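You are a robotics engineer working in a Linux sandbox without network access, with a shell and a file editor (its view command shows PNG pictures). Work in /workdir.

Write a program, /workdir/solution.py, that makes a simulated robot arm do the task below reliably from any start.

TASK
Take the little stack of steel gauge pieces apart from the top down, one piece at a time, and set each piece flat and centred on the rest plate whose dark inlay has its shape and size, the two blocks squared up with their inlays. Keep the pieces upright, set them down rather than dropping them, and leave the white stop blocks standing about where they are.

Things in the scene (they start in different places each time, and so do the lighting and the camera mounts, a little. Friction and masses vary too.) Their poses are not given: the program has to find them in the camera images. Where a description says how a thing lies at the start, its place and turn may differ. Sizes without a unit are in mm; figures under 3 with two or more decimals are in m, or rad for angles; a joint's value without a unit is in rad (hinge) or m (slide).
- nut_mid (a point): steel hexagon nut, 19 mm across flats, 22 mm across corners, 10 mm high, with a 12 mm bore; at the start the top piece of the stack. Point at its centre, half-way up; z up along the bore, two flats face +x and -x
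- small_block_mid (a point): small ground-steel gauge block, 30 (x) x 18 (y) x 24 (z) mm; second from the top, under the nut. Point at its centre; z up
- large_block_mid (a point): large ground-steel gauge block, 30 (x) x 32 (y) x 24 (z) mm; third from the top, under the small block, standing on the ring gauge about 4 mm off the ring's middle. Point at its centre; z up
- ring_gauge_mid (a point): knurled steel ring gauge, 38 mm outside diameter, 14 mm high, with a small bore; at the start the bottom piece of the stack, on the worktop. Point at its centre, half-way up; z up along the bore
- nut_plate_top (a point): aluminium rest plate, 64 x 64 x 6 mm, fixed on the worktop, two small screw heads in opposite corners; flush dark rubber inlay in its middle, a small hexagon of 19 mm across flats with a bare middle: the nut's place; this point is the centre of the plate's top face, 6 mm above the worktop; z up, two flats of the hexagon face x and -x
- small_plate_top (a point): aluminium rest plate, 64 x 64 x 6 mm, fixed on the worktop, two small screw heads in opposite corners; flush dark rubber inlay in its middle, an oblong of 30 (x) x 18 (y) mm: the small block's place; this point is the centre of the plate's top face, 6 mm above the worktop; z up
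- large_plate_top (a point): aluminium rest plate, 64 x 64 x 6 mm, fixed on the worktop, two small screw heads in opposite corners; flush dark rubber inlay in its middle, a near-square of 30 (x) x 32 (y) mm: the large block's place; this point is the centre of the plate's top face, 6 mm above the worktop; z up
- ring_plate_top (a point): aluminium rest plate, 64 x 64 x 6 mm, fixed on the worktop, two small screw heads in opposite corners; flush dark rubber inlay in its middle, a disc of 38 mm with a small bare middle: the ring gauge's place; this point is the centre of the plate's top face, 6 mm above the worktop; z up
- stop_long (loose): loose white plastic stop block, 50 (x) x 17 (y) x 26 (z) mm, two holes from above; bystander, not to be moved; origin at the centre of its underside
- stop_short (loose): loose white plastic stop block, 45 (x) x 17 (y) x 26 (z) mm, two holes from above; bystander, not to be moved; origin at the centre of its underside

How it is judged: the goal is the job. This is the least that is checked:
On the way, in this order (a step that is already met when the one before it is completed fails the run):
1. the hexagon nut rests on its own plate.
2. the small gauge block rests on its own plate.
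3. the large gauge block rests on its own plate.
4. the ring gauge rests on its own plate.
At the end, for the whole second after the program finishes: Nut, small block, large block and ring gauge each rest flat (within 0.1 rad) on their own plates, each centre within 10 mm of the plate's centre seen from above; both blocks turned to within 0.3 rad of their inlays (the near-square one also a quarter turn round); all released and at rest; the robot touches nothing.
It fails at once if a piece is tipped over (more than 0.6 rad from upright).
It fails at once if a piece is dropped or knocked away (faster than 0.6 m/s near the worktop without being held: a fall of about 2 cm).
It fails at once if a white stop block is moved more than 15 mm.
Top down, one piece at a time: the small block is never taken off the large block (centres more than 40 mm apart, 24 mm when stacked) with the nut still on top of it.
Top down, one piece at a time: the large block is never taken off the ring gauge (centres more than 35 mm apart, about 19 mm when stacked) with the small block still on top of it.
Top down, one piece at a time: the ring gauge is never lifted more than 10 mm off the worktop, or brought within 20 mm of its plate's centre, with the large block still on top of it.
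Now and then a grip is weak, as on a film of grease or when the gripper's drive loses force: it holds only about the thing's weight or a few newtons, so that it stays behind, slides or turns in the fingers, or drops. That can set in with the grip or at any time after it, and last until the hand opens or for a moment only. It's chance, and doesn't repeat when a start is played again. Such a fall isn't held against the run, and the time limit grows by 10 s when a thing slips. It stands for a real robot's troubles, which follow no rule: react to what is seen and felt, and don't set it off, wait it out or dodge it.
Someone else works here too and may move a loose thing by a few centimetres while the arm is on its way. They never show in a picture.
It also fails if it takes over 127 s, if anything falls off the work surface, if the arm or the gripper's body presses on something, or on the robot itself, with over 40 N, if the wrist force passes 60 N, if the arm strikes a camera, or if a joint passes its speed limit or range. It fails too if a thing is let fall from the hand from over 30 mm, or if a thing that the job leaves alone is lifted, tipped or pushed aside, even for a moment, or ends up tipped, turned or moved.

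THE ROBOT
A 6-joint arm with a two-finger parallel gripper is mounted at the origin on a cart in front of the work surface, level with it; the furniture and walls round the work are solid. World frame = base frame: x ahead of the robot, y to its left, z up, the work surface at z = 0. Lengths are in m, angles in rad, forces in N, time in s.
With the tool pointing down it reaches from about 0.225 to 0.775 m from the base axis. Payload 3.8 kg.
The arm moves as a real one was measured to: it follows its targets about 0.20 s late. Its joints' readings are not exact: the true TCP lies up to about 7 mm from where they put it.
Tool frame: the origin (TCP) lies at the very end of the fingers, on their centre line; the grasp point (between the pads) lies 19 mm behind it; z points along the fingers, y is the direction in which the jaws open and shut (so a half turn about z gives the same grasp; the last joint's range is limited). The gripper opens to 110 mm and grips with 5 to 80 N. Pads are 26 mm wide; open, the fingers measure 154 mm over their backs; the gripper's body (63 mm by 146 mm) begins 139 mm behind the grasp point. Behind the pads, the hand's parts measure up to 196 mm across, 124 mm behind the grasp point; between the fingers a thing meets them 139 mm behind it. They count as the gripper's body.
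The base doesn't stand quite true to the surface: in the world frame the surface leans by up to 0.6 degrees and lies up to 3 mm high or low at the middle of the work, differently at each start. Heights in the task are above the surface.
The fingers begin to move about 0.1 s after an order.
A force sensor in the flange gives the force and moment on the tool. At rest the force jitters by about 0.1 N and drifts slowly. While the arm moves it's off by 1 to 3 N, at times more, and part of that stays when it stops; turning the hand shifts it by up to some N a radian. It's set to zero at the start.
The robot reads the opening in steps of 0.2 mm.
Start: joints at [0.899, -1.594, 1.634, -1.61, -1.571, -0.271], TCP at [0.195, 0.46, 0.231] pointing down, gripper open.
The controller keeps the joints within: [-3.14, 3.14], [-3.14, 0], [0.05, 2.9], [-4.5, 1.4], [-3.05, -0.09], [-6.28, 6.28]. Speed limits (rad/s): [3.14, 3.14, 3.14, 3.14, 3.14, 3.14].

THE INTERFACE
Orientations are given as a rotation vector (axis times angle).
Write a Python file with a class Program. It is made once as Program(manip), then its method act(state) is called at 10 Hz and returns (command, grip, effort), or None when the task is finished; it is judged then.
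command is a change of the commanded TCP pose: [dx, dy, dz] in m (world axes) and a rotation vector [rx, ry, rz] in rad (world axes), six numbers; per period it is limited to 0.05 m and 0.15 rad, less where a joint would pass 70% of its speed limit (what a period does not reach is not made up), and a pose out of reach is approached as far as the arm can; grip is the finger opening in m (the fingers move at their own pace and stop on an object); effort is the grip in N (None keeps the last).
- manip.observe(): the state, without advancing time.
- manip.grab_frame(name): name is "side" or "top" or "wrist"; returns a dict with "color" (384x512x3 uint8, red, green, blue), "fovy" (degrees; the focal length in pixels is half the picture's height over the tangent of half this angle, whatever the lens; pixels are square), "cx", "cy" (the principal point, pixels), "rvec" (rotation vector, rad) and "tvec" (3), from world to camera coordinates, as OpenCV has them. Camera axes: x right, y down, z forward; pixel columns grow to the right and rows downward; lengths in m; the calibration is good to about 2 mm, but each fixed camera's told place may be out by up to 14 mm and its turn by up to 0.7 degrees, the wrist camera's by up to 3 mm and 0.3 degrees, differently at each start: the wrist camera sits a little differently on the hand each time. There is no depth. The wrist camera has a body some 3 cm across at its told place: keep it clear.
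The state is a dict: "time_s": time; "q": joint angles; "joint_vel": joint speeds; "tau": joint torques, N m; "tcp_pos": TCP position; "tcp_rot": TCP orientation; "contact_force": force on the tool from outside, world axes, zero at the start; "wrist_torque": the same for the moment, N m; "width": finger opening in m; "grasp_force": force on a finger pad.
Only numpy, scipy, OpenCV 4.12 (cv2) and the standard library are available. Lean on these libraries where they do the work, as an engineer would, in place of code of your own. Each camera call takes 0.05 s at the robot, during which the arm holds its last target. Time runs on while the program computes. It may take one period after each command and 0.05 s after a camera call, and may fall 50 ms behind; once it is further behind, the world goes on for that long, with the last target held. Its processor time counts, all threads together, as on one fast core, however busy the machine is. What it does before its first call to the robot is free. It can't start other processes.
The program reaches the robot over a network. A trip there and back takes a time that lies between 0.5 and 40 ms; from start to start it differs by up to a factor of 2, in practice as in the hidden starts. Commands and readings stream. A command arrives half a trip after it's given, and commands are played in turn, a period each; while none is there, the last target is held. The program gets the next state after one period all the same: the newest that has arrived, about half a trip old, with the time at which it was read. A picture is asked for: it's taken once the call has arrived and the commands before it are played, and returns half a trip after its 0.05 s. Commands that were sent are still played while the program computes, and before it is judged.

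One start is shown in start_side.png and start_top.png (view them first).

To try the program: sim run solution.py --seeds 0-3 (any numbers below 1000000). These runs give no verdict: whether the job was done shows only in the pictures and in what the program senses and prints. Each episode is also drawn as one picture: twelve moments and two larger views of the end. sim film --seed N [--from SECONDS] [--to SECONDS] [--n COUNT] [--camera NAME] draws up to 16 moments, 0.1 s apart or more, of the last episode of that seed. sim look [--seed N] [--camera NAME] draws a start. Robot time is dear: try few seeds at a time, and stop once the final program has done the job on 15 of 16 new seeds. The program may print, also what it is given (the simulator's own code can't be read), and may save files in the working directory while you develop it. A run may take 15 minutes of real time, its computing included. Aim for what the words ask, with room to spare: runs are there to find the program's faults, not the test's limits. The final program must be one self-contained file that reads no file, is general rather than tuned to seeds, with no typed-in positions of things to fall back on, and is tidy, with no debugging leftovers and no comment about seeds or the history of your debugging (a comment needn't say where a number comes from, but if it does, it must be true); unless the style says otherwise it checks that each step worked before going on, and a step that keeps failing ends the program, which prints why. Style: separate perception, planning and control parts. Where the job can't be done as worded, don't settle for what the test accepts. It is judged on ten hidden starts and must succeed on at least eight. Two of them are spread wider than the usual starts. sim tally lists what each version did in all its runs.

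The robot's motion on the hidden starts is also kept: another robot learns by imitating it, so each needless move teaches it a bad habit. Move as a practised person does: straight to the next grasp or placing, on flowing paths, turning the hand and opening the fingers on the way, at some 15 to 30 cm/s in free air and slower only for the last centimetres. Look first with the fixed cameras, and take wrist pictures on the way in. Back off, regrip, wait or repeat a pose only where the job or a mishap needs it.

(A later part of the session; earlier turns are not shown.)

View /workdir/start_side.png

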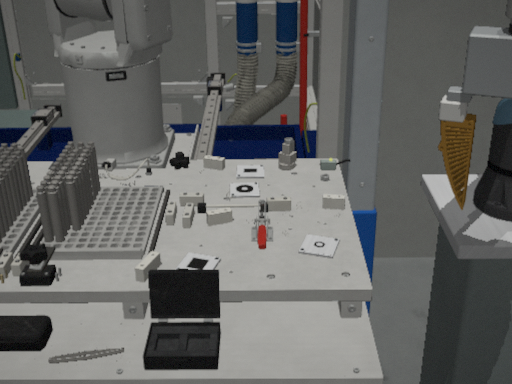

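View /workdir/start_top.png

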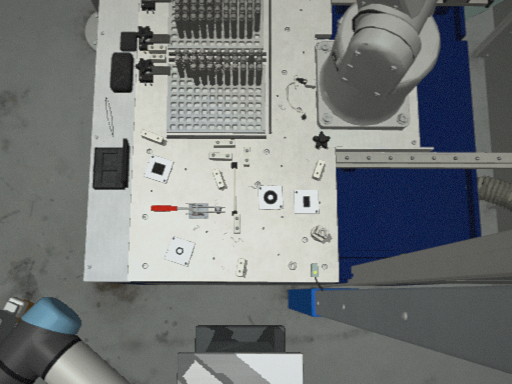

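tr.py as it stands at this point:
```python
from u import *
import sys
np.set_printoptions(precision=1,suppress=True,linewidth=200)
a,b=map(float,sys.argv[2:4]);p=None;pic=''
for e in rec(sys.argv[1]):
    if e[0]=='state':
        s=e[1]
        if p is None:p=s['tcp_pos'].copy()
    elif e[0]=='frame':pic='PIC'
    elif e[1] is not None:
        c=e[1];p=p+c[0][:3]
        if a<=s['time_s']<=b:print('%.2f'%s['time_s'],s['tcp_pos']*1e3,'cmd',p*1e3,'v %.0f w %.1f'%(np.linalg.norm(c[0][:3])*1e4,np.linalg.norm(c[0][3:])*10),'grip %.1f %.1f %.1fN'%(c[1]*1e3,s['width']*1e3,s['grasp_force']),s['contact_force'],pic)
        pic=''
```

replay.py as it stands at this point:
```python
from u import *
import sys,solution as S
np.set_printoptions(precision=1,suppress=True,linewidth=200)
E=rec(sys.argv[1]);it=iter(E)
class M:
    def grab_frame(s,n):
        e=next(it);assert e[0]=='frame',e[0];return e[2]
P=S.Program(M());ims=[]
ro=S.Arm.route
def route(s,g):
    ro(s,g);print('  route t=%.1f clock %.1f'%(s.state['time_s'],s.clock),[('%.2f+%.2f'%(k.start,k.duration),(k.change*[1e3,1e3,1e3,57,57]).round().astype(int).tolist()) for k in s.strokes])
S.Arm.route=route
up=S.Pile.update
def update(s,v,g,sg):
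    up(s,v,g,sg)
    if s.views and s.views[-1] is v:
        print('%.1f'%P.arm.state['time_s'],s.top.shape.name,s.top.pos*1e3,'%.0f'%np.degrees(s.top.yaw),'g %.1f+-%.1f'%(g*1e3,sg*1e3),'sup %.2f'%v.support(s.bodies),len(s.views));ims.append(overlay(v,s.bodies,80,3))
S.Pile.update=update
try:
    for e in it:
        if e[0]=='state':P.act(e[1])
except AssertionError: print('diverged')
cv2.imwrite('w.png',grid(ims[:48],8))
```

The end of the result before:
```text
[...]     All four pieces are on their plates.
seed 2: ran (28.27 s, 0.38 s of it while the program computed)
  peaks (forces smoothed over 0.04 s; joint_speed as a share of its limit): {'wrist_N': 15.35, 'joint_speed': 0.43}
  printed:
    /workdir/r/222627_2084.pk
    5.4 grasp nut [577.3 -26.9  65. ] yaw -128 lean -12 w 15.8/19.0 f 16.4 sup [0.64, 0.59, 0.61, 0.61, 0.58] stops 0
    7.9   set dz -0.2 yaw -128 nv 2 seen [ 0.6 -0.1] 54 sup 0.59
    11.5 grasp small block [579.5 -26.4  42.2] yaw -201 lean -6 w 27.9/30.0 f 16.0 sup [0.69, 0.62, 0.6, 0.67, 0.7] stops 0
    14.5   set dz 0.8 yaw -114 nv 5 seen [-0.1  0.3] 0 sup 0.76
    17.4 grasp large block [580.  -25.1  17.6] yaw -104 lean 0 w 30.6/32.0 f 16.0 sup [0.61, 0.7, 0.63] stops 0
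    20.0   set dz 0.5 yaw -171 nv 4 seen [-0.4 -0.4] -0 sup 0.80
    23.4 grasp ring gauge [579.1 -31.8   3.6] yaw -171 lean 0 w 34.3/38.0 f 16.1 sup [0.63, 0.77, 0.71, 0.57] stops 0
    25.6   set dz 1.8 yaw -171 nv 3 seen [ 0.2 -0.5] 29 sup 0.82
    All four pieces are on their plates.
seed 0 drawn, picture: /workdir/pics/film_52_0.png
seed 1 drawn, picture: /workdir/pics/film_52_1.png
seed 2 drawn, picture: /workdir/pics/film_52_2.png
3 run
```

View /workdir/pics/film_52_0.png

```bash
cd /workdir; python3 tr.py _2083 2 16; python3 replay.py _2083
```

View /workdir/w.png

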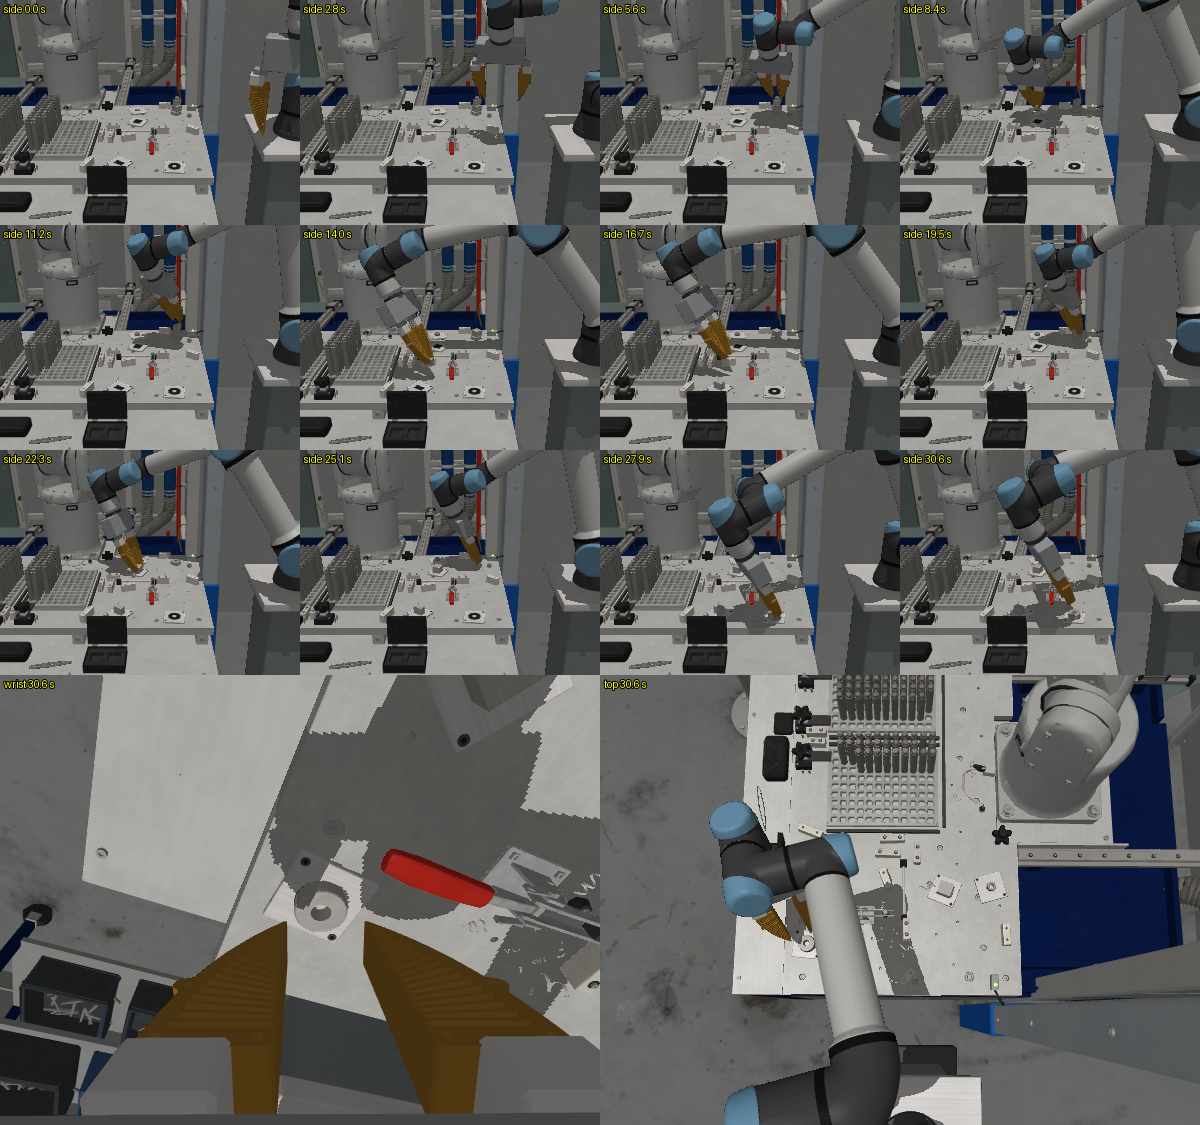

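```text
2.08 [423.4 286.8 165.5] cmd [484.5 238.8 147.6] v 277 w 0.2 grip 110.4 110.4 0.0N [ 2.2  3.6 -0. ] 
2.18 [444.1 271.  159.6] cmd [505.9 222.4 141.4] v 277 w 0.2 grip 35.0 110.4 0.0N [ 2.1  3.  -0.4] 
2.28 [465.3 254.9 153.5] cmd [527.4 206.  135.2] v 277 w 0.2 grip 35.0 110.4 0.0N [2.4 2.9 1.3] PIC
2.43 [493.8 232.7 145.1] cmd [548.8 189.6 129. ] v 277 w 0.2 grip 35.0 64.9 0.0N [0.6 1.5 0.1] 
2.53 [511.1 219.5 140.2] cmd [569.6 173.7 123. ] v 269 w 0.2 grip 35.0 39.2 0.0N [0.8 4.  0.5] 
2.63 [530.6 204.7 134.7] cmd [586.7 160.6 118.1] v 220 w 0.2 grip 35.0 35.4 0.0N [1.7 3.1 1.1] 
2.73 [550.8 189.2 128.9] cmd [597.6 152.3 114.9] v 141 w 0.1 grip 35.0 35.0 0.0N [1.4 2.3 0.8] 
2.83 [569.5 174.7 123.4] cmd [602.3 148.7 113.6] v 60 w 0.0 grip 35.0 35.0 0.0N [2.7 2.9 0.5] PIC
2.98 [589.2 159.  117.4] cmd [603.  148.1 113.4] v 10 w 0.0 grip 35.0 35.0 0.0N [ 2.   2.7 -0.2] 
3.08 [596.3 153.4 115.4] cmd [603.  148.1 113.4] v 0 w 0.0 grip 35.0 35.0 0.0N [ 2.2  2.7 -0.2] 
3.18 [600.1 150.3 114.1] cmd [603.2 147.9 115.6] v 23 w 0.1 grip 35.0 35.0 0.0N [2.5 3.3 0.2] PIC
3.33 [602.3 148.6 113.6] cmd [604.3 146.3 117.8] v 30 w 0.4 grip 35.0 35.0 0.0N [ 1.8  3.3 -0.1] 
3.43 [602.8 148.2 114.4] cmd [606.5 143.3 117.8] v 38 w 0.7 grip 35.0 35.0 0.0N [1.8 3.6 0.5] 
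3.53 [603.6 147.2 116.1] cmd [609.  139.9 117.2] v 42 w 0.8 grip 35.0 35.0 0.0N [ 1.4  3.9 -0.3] PIC
3.68 [605.6 144.6 117.4] cmd [610.7 137.5 113.1] v 49 w 0.4 grip 35.0 35.0 0.0N [ 1.5  3.1 -0.8] 
3.78 [607.3 142.3 117.3] cmd [611.2 136.8 104.5] v 87 w 0.1 grip 35.0 35.0 0.0N [1.8 3.4 0.5] 
3.88 [609.2 139.9 115.3] cmd [611.2 136.7  92.9] v 116 w 0.0 grip 35.0 35.0 0.0N [1.7 1.8 1.2] PIC
4.04 [610.7 137.6 107.7] cmd [611.2 136.7  81.9] v 110 w 0.0 grip 35.0 35.0 0.0N [1.1 2.7 0.6] 
4.14 [611.2 137.1 100.6] cmd [611.2 136.7  74.6] v 73 w 0.0 grip 35.0 35.0 0.0N [1.6 2.5 1.3] 
4.24 [611.3 136.8  91.3] cmd [611.2 136.7  71.9] v 27 w 0.0 grip 35.0 35.0 0.0N [1.5 1.9 0.1] PIC
4.39 [611.2 136.7  79.6] cmd [611.2 136.7  71.5] v 4 w 0.1 grip 35.0 35.0 0.0N [0.7 1.6 0.3] 
4.49 [611.2 136.7  75.4] cmd [611.2 136.6  71.4] v 1 w 0.1 grip 35.0 35.0 0.0N [1.4 1.8 0.1] 
4.59 [611.2 136.7  73.1] cmd [611.2 136.6  71.3] v 0 w 0.0 grip 35.0 35.0 0.0N [1.2 1.6 0.1] PIC
4.74 [611.2 136.6  71.8] cmd [611.2 136.6  71.3] v 1 w 0.1 grip 35.0 35.0 0.0N [1.6 1.7 0.4] 
4.84 [611.2 136.6  71.5] cmd [611.2 136.6  71.2] v 1 w 0.1 grip 35.0 35.0 0.0N [1.4 1.8 0.7] 
4.94 [611.2 136.6  71.3] cmd [611.2 136.6  71.2] v 0 w 0.0 grip 35.0 35.0 0.0N [1.8 1.9 0.8] PIC
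5.09 [611.2 136.6  71.3] cmd [611.2 136.6  71.2] v 0 w 0.0 grip 35.0 35.0 0.0N [1.1 1.7 1.1] 
5.19 [611.2 136.6  71.2] cmd [611.2 136.6  71.2] v 0 w 0.0 grip 5.0 35.0 0.0N [1.3 1.9 1.5] 
5.29 [611.2 136.6  71.2] cmd [611.2 136.6  71.2] v 0 w 0.0 grip 5.0 35.0 0.0N [1.  2.2 1.1] 
5.39 [611.2 136.6  71.2] cmd [611.2 136.6  71.2] v 0 w 0.0 grip 5.0 15.8 16.7N [1.3 2.3 1.7] 
5.49 [611.3 136.6  71.2] cmd [611.2 136.6  74. ] v 28 w 0.0 grip 5.0 15.8 16.7N [1.7 2.1 1.3] 
5.59 [611.2 136.6  71.3] cmd [611.2 136.6  82.6] v 86 w 0.0 grip 5.0 15.8 16.7N [1.3 2.2 0.7] 
5.69 [611.1 136.6  72.6] cmd [611.2 135.7  85.2] v 27 w 0.0 grip 5.0 15.8 16.7N [ 1.   1.7 -0.2] 
5.79 [611.2 136.5  77. ] cmd [611.2 130.   85.2] v 57 w 0.0 grip 5.0 15.8 16.7N [ 1.2  1.6 -0.2] 
5.89 [611.3 136.   81.3] cmd [611.2 116.5  85.2] v 135 w 0.0 grip 5.0 15.8 16.7N [ 0.8  2.6 -0.3] 
5.99 [611.3 133.   83.6] cmd [611.2  95.2  85.2] v 213 w 0.0 grip 5.0 15.8 16.7N [-0.4  2.4  0.3] 
6.09 [611.3 124.9  84.5] cmd [611.2  69.1  85.2] v 261 w 0.0 grip 5.0 15.8 16.7N [ 1.5  3.8 -0. ] 
6.19 [611.4 110.3  84.9] cmd [611.1  42.1  85.2] v 270 w 0.0 grip 5.0 15.8 16.7N [ 1.2  4.2 -0.2] 
6.29 [611.6  89.7  85.1] cmd [611.1  15.1  85.2] v 270 w 0.0 grip 5.0 15.8 16.7N [ 1.8  2.7 -0. ] 
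6.39 [611.8  65.4  85.1] cmd [611.  -11.9  85.2] v 270 w 0.0 grip 5.0 15.8 16.7N [0.5 3.4 0.5] 
6.49 [611.9  39.5  85.2] cmd [611.  -38.9  85.2] v 270 w 0.0 grip 5.0 15.8 16.7N [ 1.9  1.2 -0.6] 
6.59 [611.9  12.9  85.2] cmd [611.  -65.9  85.2] v 270 w 0.0 grip 5.0 15.8 16.7N [ 1.1  1.6 -0.1] 
6.69 [611.9 -13.8  85.2] cmd [610.9 -92.9  85.2] v 270 w 0.0 grip 5.0 15.8 16.7N [0.2 0.8 1.6] 
6.79 [611.8 -40.8  85.2] cmd [ 610.9 -119.7   85.2] v 268 w 0.0 grip 5.0 15.8 16.7N [ 0.9  2.  -1.5] 
6.89 [611.8 -67.7  85.1] cmd [ 611.  -143.5   85.2] v 238 w 0.0 grip 5.0 15.8 16.7N [ 1.3  0.9 -0.5] PIC
7.04 [ 611.5 -103.8   85.1] cmd [ 611.9 -160.7   84.8] v 173 w 0.0 grip 5.0 15.8 16.7N [ 1.9  2.3 -0.6] 
7.14 [ 611.5 -123.8   85.1] cmd [ 613.  -169.9   82.2] v 96 w 0.0 grip 5.0 15.8 16.7N [1.  2.8 0.3] 
7.24 [ 611.9 -142.8   84.9] cmd [ 613.5 -172.5   76.3] v 65 w 0.0 grip 5.0 15.8 16.7N [ 0.8  0.6 -0.9] PIC
7.40 [ 612.7 -162.6   82.9] cmd [ 613.6 -172.7   66.9] v 94 w 0.0 grip 5.0 15.8 16.7N [1.5 0.8 0.4] 
7.50 [ 613.2 -168.2   79.8] cmd [ 613.7 -172.8   55.4] v 115 w 0.0 grip 5.0 15.8 16.7N [1.1 1.6 1.6] 
7.60 [ 613.5 -170.9   73.4] cmd [ 613.7 -172.8   43.5] v 119 w 0.0 grip 5.0 15.8 16.7N [1.5 1.9 0.3] 
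7.70 [ 613.7 -172.1   64.4] cmd [ 613.7 -172.8   33. ] v 106 w 0.0 grip 5.0 15.8 16.7N [1.5 1.1 0.9] 
7.80 [ 613.7 -172.6   53.8] cmd [ 613.7 -172.8   25.5] v 75 w 0.0 grip 5.0 15.8 16.7N [0.6 1.4 1.6] 
7.90 [ 613.8 -172.8   43.1] cmd [ 613.7 -172.8   21.6] v 38 w 0.0 grip 5.0 15.8 16.7N [1.  1.6 0.2] 
8.00 [ 613.6 -172.8   33.8] cmd [ 613.7 -172.8   19.6] v 20 w 0.0 grip 5.0 15.8 16.7N [1.2 2.1 0.5] 
8.10 [ 613.6 -172.8   27.1] cmd [ 613.7 -172.8   18.6] v 10 w 0.0 grip 5.0 15.8 16.7N [0.9 1.8 0.5] 
8.20 [ 613.6 -172.8   22.9] cmd [ 613.7 -172.8   17.6] v 10 w 0.0 grip 5.0 15.8 16.7N [ 1.6  2.6 -0.3] 
8.30 [ 613.6 -172.8   20.4] cmd [ 613.7 -172.8   16.6] v 10 w 0.0 grip 5.0 15.8 16.7N [0.8 1.7 0.8] 
8.40 [ 613.6 -172.8   18.8] cmd [ 613.7 -172.8   15.6] v 10 w 0.0 grip 5.0 15.8 16.7N [1.5 1.7 0.6] 
8.50 [ 613.6 -172.8   17.6] cmd [ 613.7 -172.8   14.6] v 10 w 0.0 grip 5.0 15.8 16.7N [1.6 1.8 0.6] 
8.60 [ 613.6 -172.8   16.6] cmd [ 613.7 -172.8   13.6] v 10 w 0.0 grip 5.0 15.8 16.7N [0.8 2.3 0.2] 
8.70 [ 613.7 -172.8   15.5] cmd [ 613.7 -172.8   12.6] v 10 w 0.0 grip 5.0 15.8 16.7N [0.8 1.7 0.4] 
8.80 [ 614. -173.   15.] cmd [ 613.7 -172.8   15.4] v 28 w 0.0 grip 5.0 16.1 16.4N [-0.7  3.   9.9] 
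8.90 [ 614.2 -173.2   14.7] cmd [ 613.7 -172.8   15.4] v 0 w 0.0 grip 26.0 16.1 16.0N [-1.   3.1 13.7] 
9.00 [ 614.1 -173.1   15. ] cmd [ 613.7 -172.8   15.4] v 0 w 0.0 grip 26.0 16.1 16.0N [1.7 1.4 4.4] 
9.10 [ 613.7 -172.9   15. ] cmd [ 613.7 -172.7   16.5] v 11 w 0.0 grip 26.0 24.6 0.0N [1.  1.8 0.5] 
9.20 [ 613.7 -172.8   15.3] cmd [ 613.9 -172.    23.2] v 67 w 0.0 grip 26.0 25.7 0.0N [1.4 1.7 0.7] 
9.30 [ 613.7 -172.7   16.1] cmd [ 614.2 -170.7   36.5] v 134 w 0.0 grip 26.0 26.0 0.0N [1.5 2.3 0.2] 
9.40 [ 613.6 -172.3   19.5] cmd [ 614.6 -169.1   52.2] v 157 w 0.0 grip 26.0 26.0 0.0N [ 0.8  1.9 -1.5] 
9.50 [ 613.8 -171.5   27.6] cmd [ 614.9 -167.9   66.6] v 145 w 0.0 grip 26.0 26.0 0.0N [ 1.3  1.6 -0.8] PIC
9.65 [ 614.6 -170.    44.3] cmd [ 615.  -166.5   81.2] v 146 w 0.0 grip 26.0 26.0 0.0N [1.9 1.1 0.2] 
9.75 [ 614.7 -168.9   55.5] cmd [ 614.9 -160.7   86.9] v 81 w 0.1 grip 26.0 26.0 0.0N [0.9 1.9 1. ] 
9.85 [ 615.  -167.6   68.2] cmd [ 614.8 -147.2   87. ] v 135 w 0.3 grip 26.0 26.0 0.0N [1.1 1.  1.1] 
9.95 [ 615.2 -164.1   78.3] cmd [ 614.6 -125.9   87. ] v 213 w 0.4 grip 26.0 26.0 0.0N [1.3 0.5 0.3] 
10.05 [ 615.1 -155.9   83.5] cmd [614.4 -99.8  87. ] v 261 w 0.5 grip 26.0 26.0 0.0N [2.8 0.9 1.9] 
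10.15 [ 615.1 -141.1   85.7] cmd [614.2 -72.8  87. ] v 270 w 0.6 grip 26.0 26.0 0.0N [1.5 0.1 1.9] 
10.25 [ 615.1 -120.4   86.5] cmd [613.9 -45.8  87. ] v 270 w 0.6 grip 26.0 26.0 0.0N [1.2 0.4 1.2] 
10.35 [615.  -96.2  86.8] cmd [613.7 -18.8  87. ] v 270 w 0.6 grip 26.0 26.0 0.0N [ 1.1 -0.6  1.1] 
10.45 [614.9 -70.2  86.9] cmd [613.5   8.2  87. ] v 270 w 0.6 grip 34.0 26.0 0.0N [0.4 0.5 2.2] 
10.55 [614.8 -43.7  87. ] cmd [613.2  35.2  87. ] v 270 w 0.6 grip 34.0 26.0 0.0N [-0.  -1.4 -0.6] 
10.65 [614.5 -16.8  87. ] cmd [613.   62.2  87. ] v 270 w 0.6 grip 34.0 33.0 0.0N [-0.  -0.4 -0.5] 
10.75 [614.3  10.1  87. ] cmd [612.8  88.8  87. ] v 267 w 0.6 grip 34.0 33.9 0.0N [-1.1 -0.  -1. ] PIC
10.90 [613.8  46.4  87. ] cmd [612.6 111.9  87. ] v 230 w 0.5 grip 34.0 34.1 0.0N [-1.6 -0.4  1. ] 
11.00 [613.6  67.8  87. ] cmd [612.6 127.7  87. ] v 158 w 0.4 grip 34.0 34.1 0.0N [-1.8 -2.5  0.2] 
11.10 [613.4  90.2  87. ] cmd [612.6 135.3  86.1] v 77 w 0.2 grip 34.0 34.1 0.0N [-2.8 -0.7  0.2] PIC
11.25 [613.  116.3  87. ] cmd [612.6 137.1  81.1] v 54 w 0.1 grip 34.0 34.1 0.0N [-2.1 -0.1  0.3] 
11.35 [612.8 126.4  86.4] cmd [612.6 137.1  71. ] v 101 w 0.0 grip 34.0 34.1 0.0N [-2.1  0.4 -0.1] 
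11.45 [612.8 132.5  83.9] cmd [612.6 137.1  59.3] v 117 w 0.0 grip 34.0 34.1 0.0N [-2.7 -1.3  0.6] PIC
11.60 [612.7 136.   75.2] cmd [612.6 137.1  50.6] v 87 w 0.0 grip 34.0 34.1 0.0N [-3.8 -0.6  0.3] 
11.70 [612.8 136.7  67.6] cmd [612.6 137.1  47.2] v 34 w 0.0 grip 34.0 34.1 0.0N [-3.7 -1.3 -0.5] 
11.80 [612.6 137.   59. ] cmd [612.6 137.1  46.9] v 3 w 0.0 grip 34.0 34.1 0.0N [-3.3 -1.1 -0.3] 
11.90 [612.5 137.   52.6] cmd [612.6 137.1  46.9] v 0 w 0.0 grip 34.0 34.1 0.0N [-3.1 -0.7  0.3] 
12.00 [612.5 137.1  49.2] cmd [612.6 137.1  46.9] v 0 w 0.0 grip 34.0 34.1 0.0N [-2.4 -2.  -0.6] 
12.10 [612.5 137.1  47.8] cmd [612.6 137.1  46.9] v 0 w 0.0 grip 4.0 34.1 0.0N [-2.8 -1.2 -0.1] 
12.20 [612.5 137.1  47.2] cmd [612.6 137.1  46.9] v 0 w 0.0 grip 4.0 34.1 0.0N [-2.8 -1.1 -0.2] 
12.30 [612.6 137.1  47.1] cmd [612.6 137.1  46.9] v 0 w 0.0 grip 4.0 16.5 16.0N [-3.6 -1.2  1.4] 
12.40 [612.6 137.1  47. ] cmd [612.6 137.1  49.1] v 22 w 0.0 grip 4.0 16.5 16.0N [-3.5 -1.5  1.9] 
12.50 [612.6 137.1  47.1] cmd [612.6 137.1  59.6] v 105 w 0.0 grip 4.0 16.5 16.0N [-3.  -1.   0.2] 
12.60 [612.4 137.1  48.1] cmd [611.8 137.5  72.1] v 126 w 0.0 grip 4.0 16.5 16.0N [-3.4 -0.9 -1. ] 
12.70 [612.3 137.1  53.3] cmd [606.6 139.9  76.8] v 74 w 0.2 grip 4.0 16.5 16.0N [-3.6 -1.1 -0.7] 
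12.80 [612.  137.3  62.1] cmd [594.4 145.7  76.9] v 135 w 0.5 grip 4.0 16.5 16.0N [-2.4 -1.4 -1.1] 
12.90 [609.4 138.6  69.9] cmd [575.1 154.8  76.9] v 213 w 0.7 grip 4.0 16.5 16.0N [-0.5 -1.  -0.7] 
13.00 [602.1 142.1  74.1] cmd [551.5 165.9  76.9] v 261 w 0.9 grip 4.0 16.5 16.0N [-2.2 -3.3  0.3] 
13.10 [588.8 148.5  75.8] cmd [527.1 177.5  76.9] v 270 w 0.9 grip 4.0 16.5 16.0N [-3.5 -0.9 -0.8] 
13.20 [570.3 157.4  76.6] cmd [502.7 189.   76.9] v 270 w 0.9 grip 4.0 16.5 16.0N [-3.8 -1.2  0.4] 
13.30 [548.4 168.   77. ] cmd [478.8 200.3  76.9] v 264 w 0.9 grip 4.0 16.5 16.0N [-3.9  0.1 -0.6] 
13.40 [525.  179.2  77.2] cmd [458.8 209.7  76.9] v 222 w 0.7 grip 4.0 16.5 16.0N [-5.3 -2.3 -1.4] 
13.50 [501.4 190.5  77.3] cmd [445.6 216.   76.5] v 146 w 0.5 grip 4.0 16.5 16.0N [-7.2 -0.6 -0.8] 
13.60 [479.3 200.8  77.3] cmd [439.6 218.8  73.8] v 71 w 0.2 grip 4.0 16.5 16.0N [-7.5 -1.3 -1. ] 
13.70 [461.6 209.1  76.9] cmd [438.5 219.3  67.6] v 64 w 0.0 grip 4.0 16.5 16.0N [-8.3 -0.7 -2.6] 
13.80 [449.6 214.5  75.4] cmd [438.5 219.3  57.9] v 97 w 0.0 grip 4.0 16.5 16.0N [-7.5 -1.2 -1. ] 
13.90 [443.2 217.4  71.6] cmd [438.5 219.3  46.2] v 117 w 0.0 grip 4.0 16.5 16.0N [-8.2  0.1 -0.7] 
14.00 [440.4 218.6  64.8] cmd [438.5 219.3  34.7] v 114 w 0.0 grip 4.0 16.5 16.0N [-7.7 -0.6 -0.2] 
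14.10 [439.3 219.1  55.4] cmd [438.5 219.3  25.8] v 90 w 0.0 grip 4.0 16.5 16.0N [-8.3 -0.  -0.4] 
14.20 [438.9 219.3  44.9] cmd [438.5 219.3  20.5] v 53 w 0.0 grip 4.0 16.5 16.0N [-7.1 -0.  -0. ] 
14.30 [438.6 219.3  34.9] cmd [438.5 219.3  18.5] v 19 w 0.0 grip 4.0 16.5 16.0N [-8.  -0.6 -1.5] 
14.40 [438.5 219.3  27.1] cmd [438.5 219.3  17.4] v 12 w 0.0 grip 4.0 16.5 16.0N [-8.2 -0.1 -1. ] 
14.50 [438.4 219.3  22.3] cmd [438.5 219.3  16.4] v 10 w 0.0 grip 4.0 16.5 16.0N [-8.4  0.6 -2.2] 
14.60 [438.4 219.3  19.4] cmd [438.5 219.3  15.4] v 10 w 0.0 grip 4.0 16.5 16.0N [-7.2  0.3 -1.4] 
14.70 [438.4 219.3  17.7] cmd [438.5 219.3  14.4] v 10 w 0.0 grip 4.0 16.5 16.0N [-7.1 -0.  -0.9] 
14.80 [438.4 219.3  16.4] cmd [438.5 219.3  13.4] v 10 w 0.0 grip 4.0 16.5 16.0N [-7.8 -0.1 -1. ] 
14.90 [438.4 219.3  15.3] cmd [438.5 219.3  12.4] v 10 w 0.0 grip 4.0 16.5 16.0N [-8.   0.3 -1. ] 
15.00 [438.8 219.4  14.7] cmd [438.5 219.3  15.1] v 28 w 0.0 grip 4.0 16.5 16.0N [-10.3  -1.2  13.6] 
15.10 [439.4 219.5  14.5] cmd [438.5 219.3  15.1] v 0 w 0.0 grip 25.0 16.5 16.0N [-11.8  -2.   20.7] 
15.20 [439.3 219.4  14.8] cmd [438.5 219.3  15.1] v 0 w 0.0 grip 25.0 16.5 16.0N [-8.1 -0.8  8.9] 
15.30 [438.6 219.3  14.7] cmd [438.5 219.3  16.2] v 11 w 0.0 grip 25.0 23.8 0.0N [-8.5 -0.1 -0.7] 
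15.40 [438.5 219.3  15. ] cmd [438.5 219.3  22.9] v 67 w 0.0 grip 25.0 24.9 0.0N [-7.6 -0.2 -0.3] 
15.50 [438.4 219.3  15.8] cmd [438.5 219.3  36.2] v 133 w 0.0 grip 25.0 25.1 0.0N [-7.4 -0.7 -1. ] 
15.60 [438.3 219.3  19.2] cmd [438.5 219.3  51.8] v 157 w 0.0 grip 25.0 25.1 0.0N [-8.5 -1.  -1.4] 
15.70 [438.4 219.3  27.3] cmd [438.5 219.3  66.8] v 150 w 0.0 grip 25.0 25.1 0.0N [-8.6 -1.4 -1.5] PIC
15.85 [438.8 219.4  44. ] cmd [438.8 219.2  77.4] v 106 w 0.0 grip 25.0 25.1 0.0N [-8.3 -0.3  0.1] 
15.95 [438.7 219.3  55.2] cmd [440.8 218.2  78.1] v 24 w 0.2 grip 25.0 25.1 0.0N [-7.7 -1.1  0. ] 
  route t=0.0 clock 0.0 [('0.00+2.40', [408, -312, 0, 0, 0]), ('0.00+2.40', [0, 0, 0, 23, -6]), ('0.00+2.40', [0, 0, -118, 0, 0])]
3.2 nut [611.6 138.2  66.5] 45 g 4.5+-1.7 sup 0.55 1
  route t=3.2 clock 2.5 [('2.50+0.20', [0, 0, 4, 0, 0]), ('2.50+0.64', [8, -11, 0, 0, 0]), ('2.50+0.64', [0, 0, 0, -15, 0])]
3.5 nut [611.6 138.   66.3] 46 g 4.5+-1.7 sup 0.57 2
3.9 nut [611.5 138.   66.1] 46 g 4.5+-1.7 sup 0.54 3
4.2 nut [611.5 138.   66. ] 45 g 4.5+-1.7 sup 0.57 4
4.6 nut [611.6 137.9  65.8] 47 g 4.5+-1.8 sup 0.63 5
4.9 nut [611.6 137.9  65.6] 46 g 4.5+-1.8 sup 0.64 5
  route t=5.5 clock 4.5 [('4.50+0.30', [0, 0, 14, 0, 0]), ('4.70+1.64', [0, -307, 0, 0, 0]), ('4.70+1.64', [0, 0, 0, 0, 0])]
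9.5 nut [ 614.5 -170.6   12. ] 47 g 12.1+-1.2 sup 0.52 1
  route t=9.5 clock 8.4 [('8.00+0.67', [1, 6, 54, 0, 0]), ('8.40+0.33', [0, 0, 18, 0, 0]), ('8.50+1.63', [-3, 304, 0, 0, 0]), ('8.50+1.63', [0, 0, 0, -36, 6])]
10.8 small block [612.6 137.1  43. ] 39 g 4.9+-1.3 sup 0.71 1
  route t=10.8 clock 9.6 [('8.50+1.63', [-3, 304, 0, 0, 0]), ('8.50+1.63', [0, 0, 0, -36, 6]), ('9.60+0.53', [0, 0, 0, 0, 0]), ('9.60+0.53', [0, 0, 0, -1, 0])]
11.1 small block [612.4 137.1  42.9] 40 g 4.9+-1.3 sup 0.51 2
11.4 small block [612.4 137.3  42.8] 40 g 4.9+-1.3 sup 0.62 3
  route t=12.4 clock 11.1 [('11.10+0.43', [0, 0, 30, 0, 0]), ('11.30+1.21', [-174, 82, 0, 0, 0]), ('11.30+1.21', [0, 0, 0, -37, 0])]
15.7 small block [439.5 219.6  11.2] 2 g 11.3+-1.0 sup 0.57 1
  route t=15.7 clock 14.4 [('14.00+0.67', [0, 0, 54, 0, 0]), ('14.40+0.24', [0, 0, 9, 0, 0]), ('14.50+2.34', [177, -87, 0, 0, 0]), ('14.50+2.34', [0, 0, 0, 118, -24])]
16.6 large block [612.7 136.7  18.9] 31 g 4.9+-1.3 sup 0.69 1
  route t=16.6 clock 15.3 [('14.50+2.34', [177, -87, 0, 0, 0]), ('14.50+2.34', [0, 0, 0, 118, -24]), ('15.30+1.54', [0, 0, 0, 0, 0]), ('15.30+1.54', [0, 0, 0, 0, 0])]
17.0 large block [612.8 136.7  18.8] 32 g 4.9+-1.3 sup 0.76 2
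17.4 large block [612.9 136.7  18.7] 32 g 4.9+-1.3 sup 0.76 3
18.0 large block [613.  136.9  18.8] 32 g 4.9+-1.3 sup 0.61 4
18.4 large block [612.9 136.9  18.7] 32 g 4.9+-1.3 sup 0.59 5
  route t=19.3 clock 17.7 [('17.70+0.51', [0, 0, 41, 0, 0]), ('17.95+1.73', [-164, -288, 0, 0, 0]), ('17.95+1.73', [0, 0, 0, -35, 0])]
23.0 large block [ 452.9 -148.8   13.2] 175 g 13.2+-1.0 sup 0.62 1
  route t=23.0 clock 21.4 [('21.00+0.67', [1, 24, 54, 0, 0]), ('21.40+1.67', [163, 272, 0, 0, 0]), ('21.40+1.67', [0, 0, 0, 0, 24])]
24.3 ring gauge [615.9 139.9   4.9] 14 g 4.9+-1.3 sup 0.70 1
  route t=24.3 clock 22.6 [('21.40+1.67', [163, 272, 0, 0, 0]), ('21.40+1.67', [0, 0, 0, 0, 24]), ('22.60+0.47', [0, 0, 0, 0, 0]), ('22.60+0.47', [0, 0, 0, 0, 0]), ('22.60+0.47', [0, 0, -24, 0, 0])]
24.6 ring gauge [615.9 139.7   4.9] 17 g 4.9+-1.3 sup 0.58 2
25.0 ring gauge [615.7 139.7   4.8] 4 g 4.9+-1.3 sup 0.73 3
  route t=25.9 clock 24.1 [('24.10+0.68', [0, 0, 55, 0, 0]), ('24.50+1.34', [-85, -209, 0, 0, 0]), ('24.50+1.34', [0, 0, 0, 0, 0])]
29.3 ring gauge [531.  -68.8  11.6] 13 g 11.6+-0.8 sup 0.73 1
All four pieces are on their plates.
```

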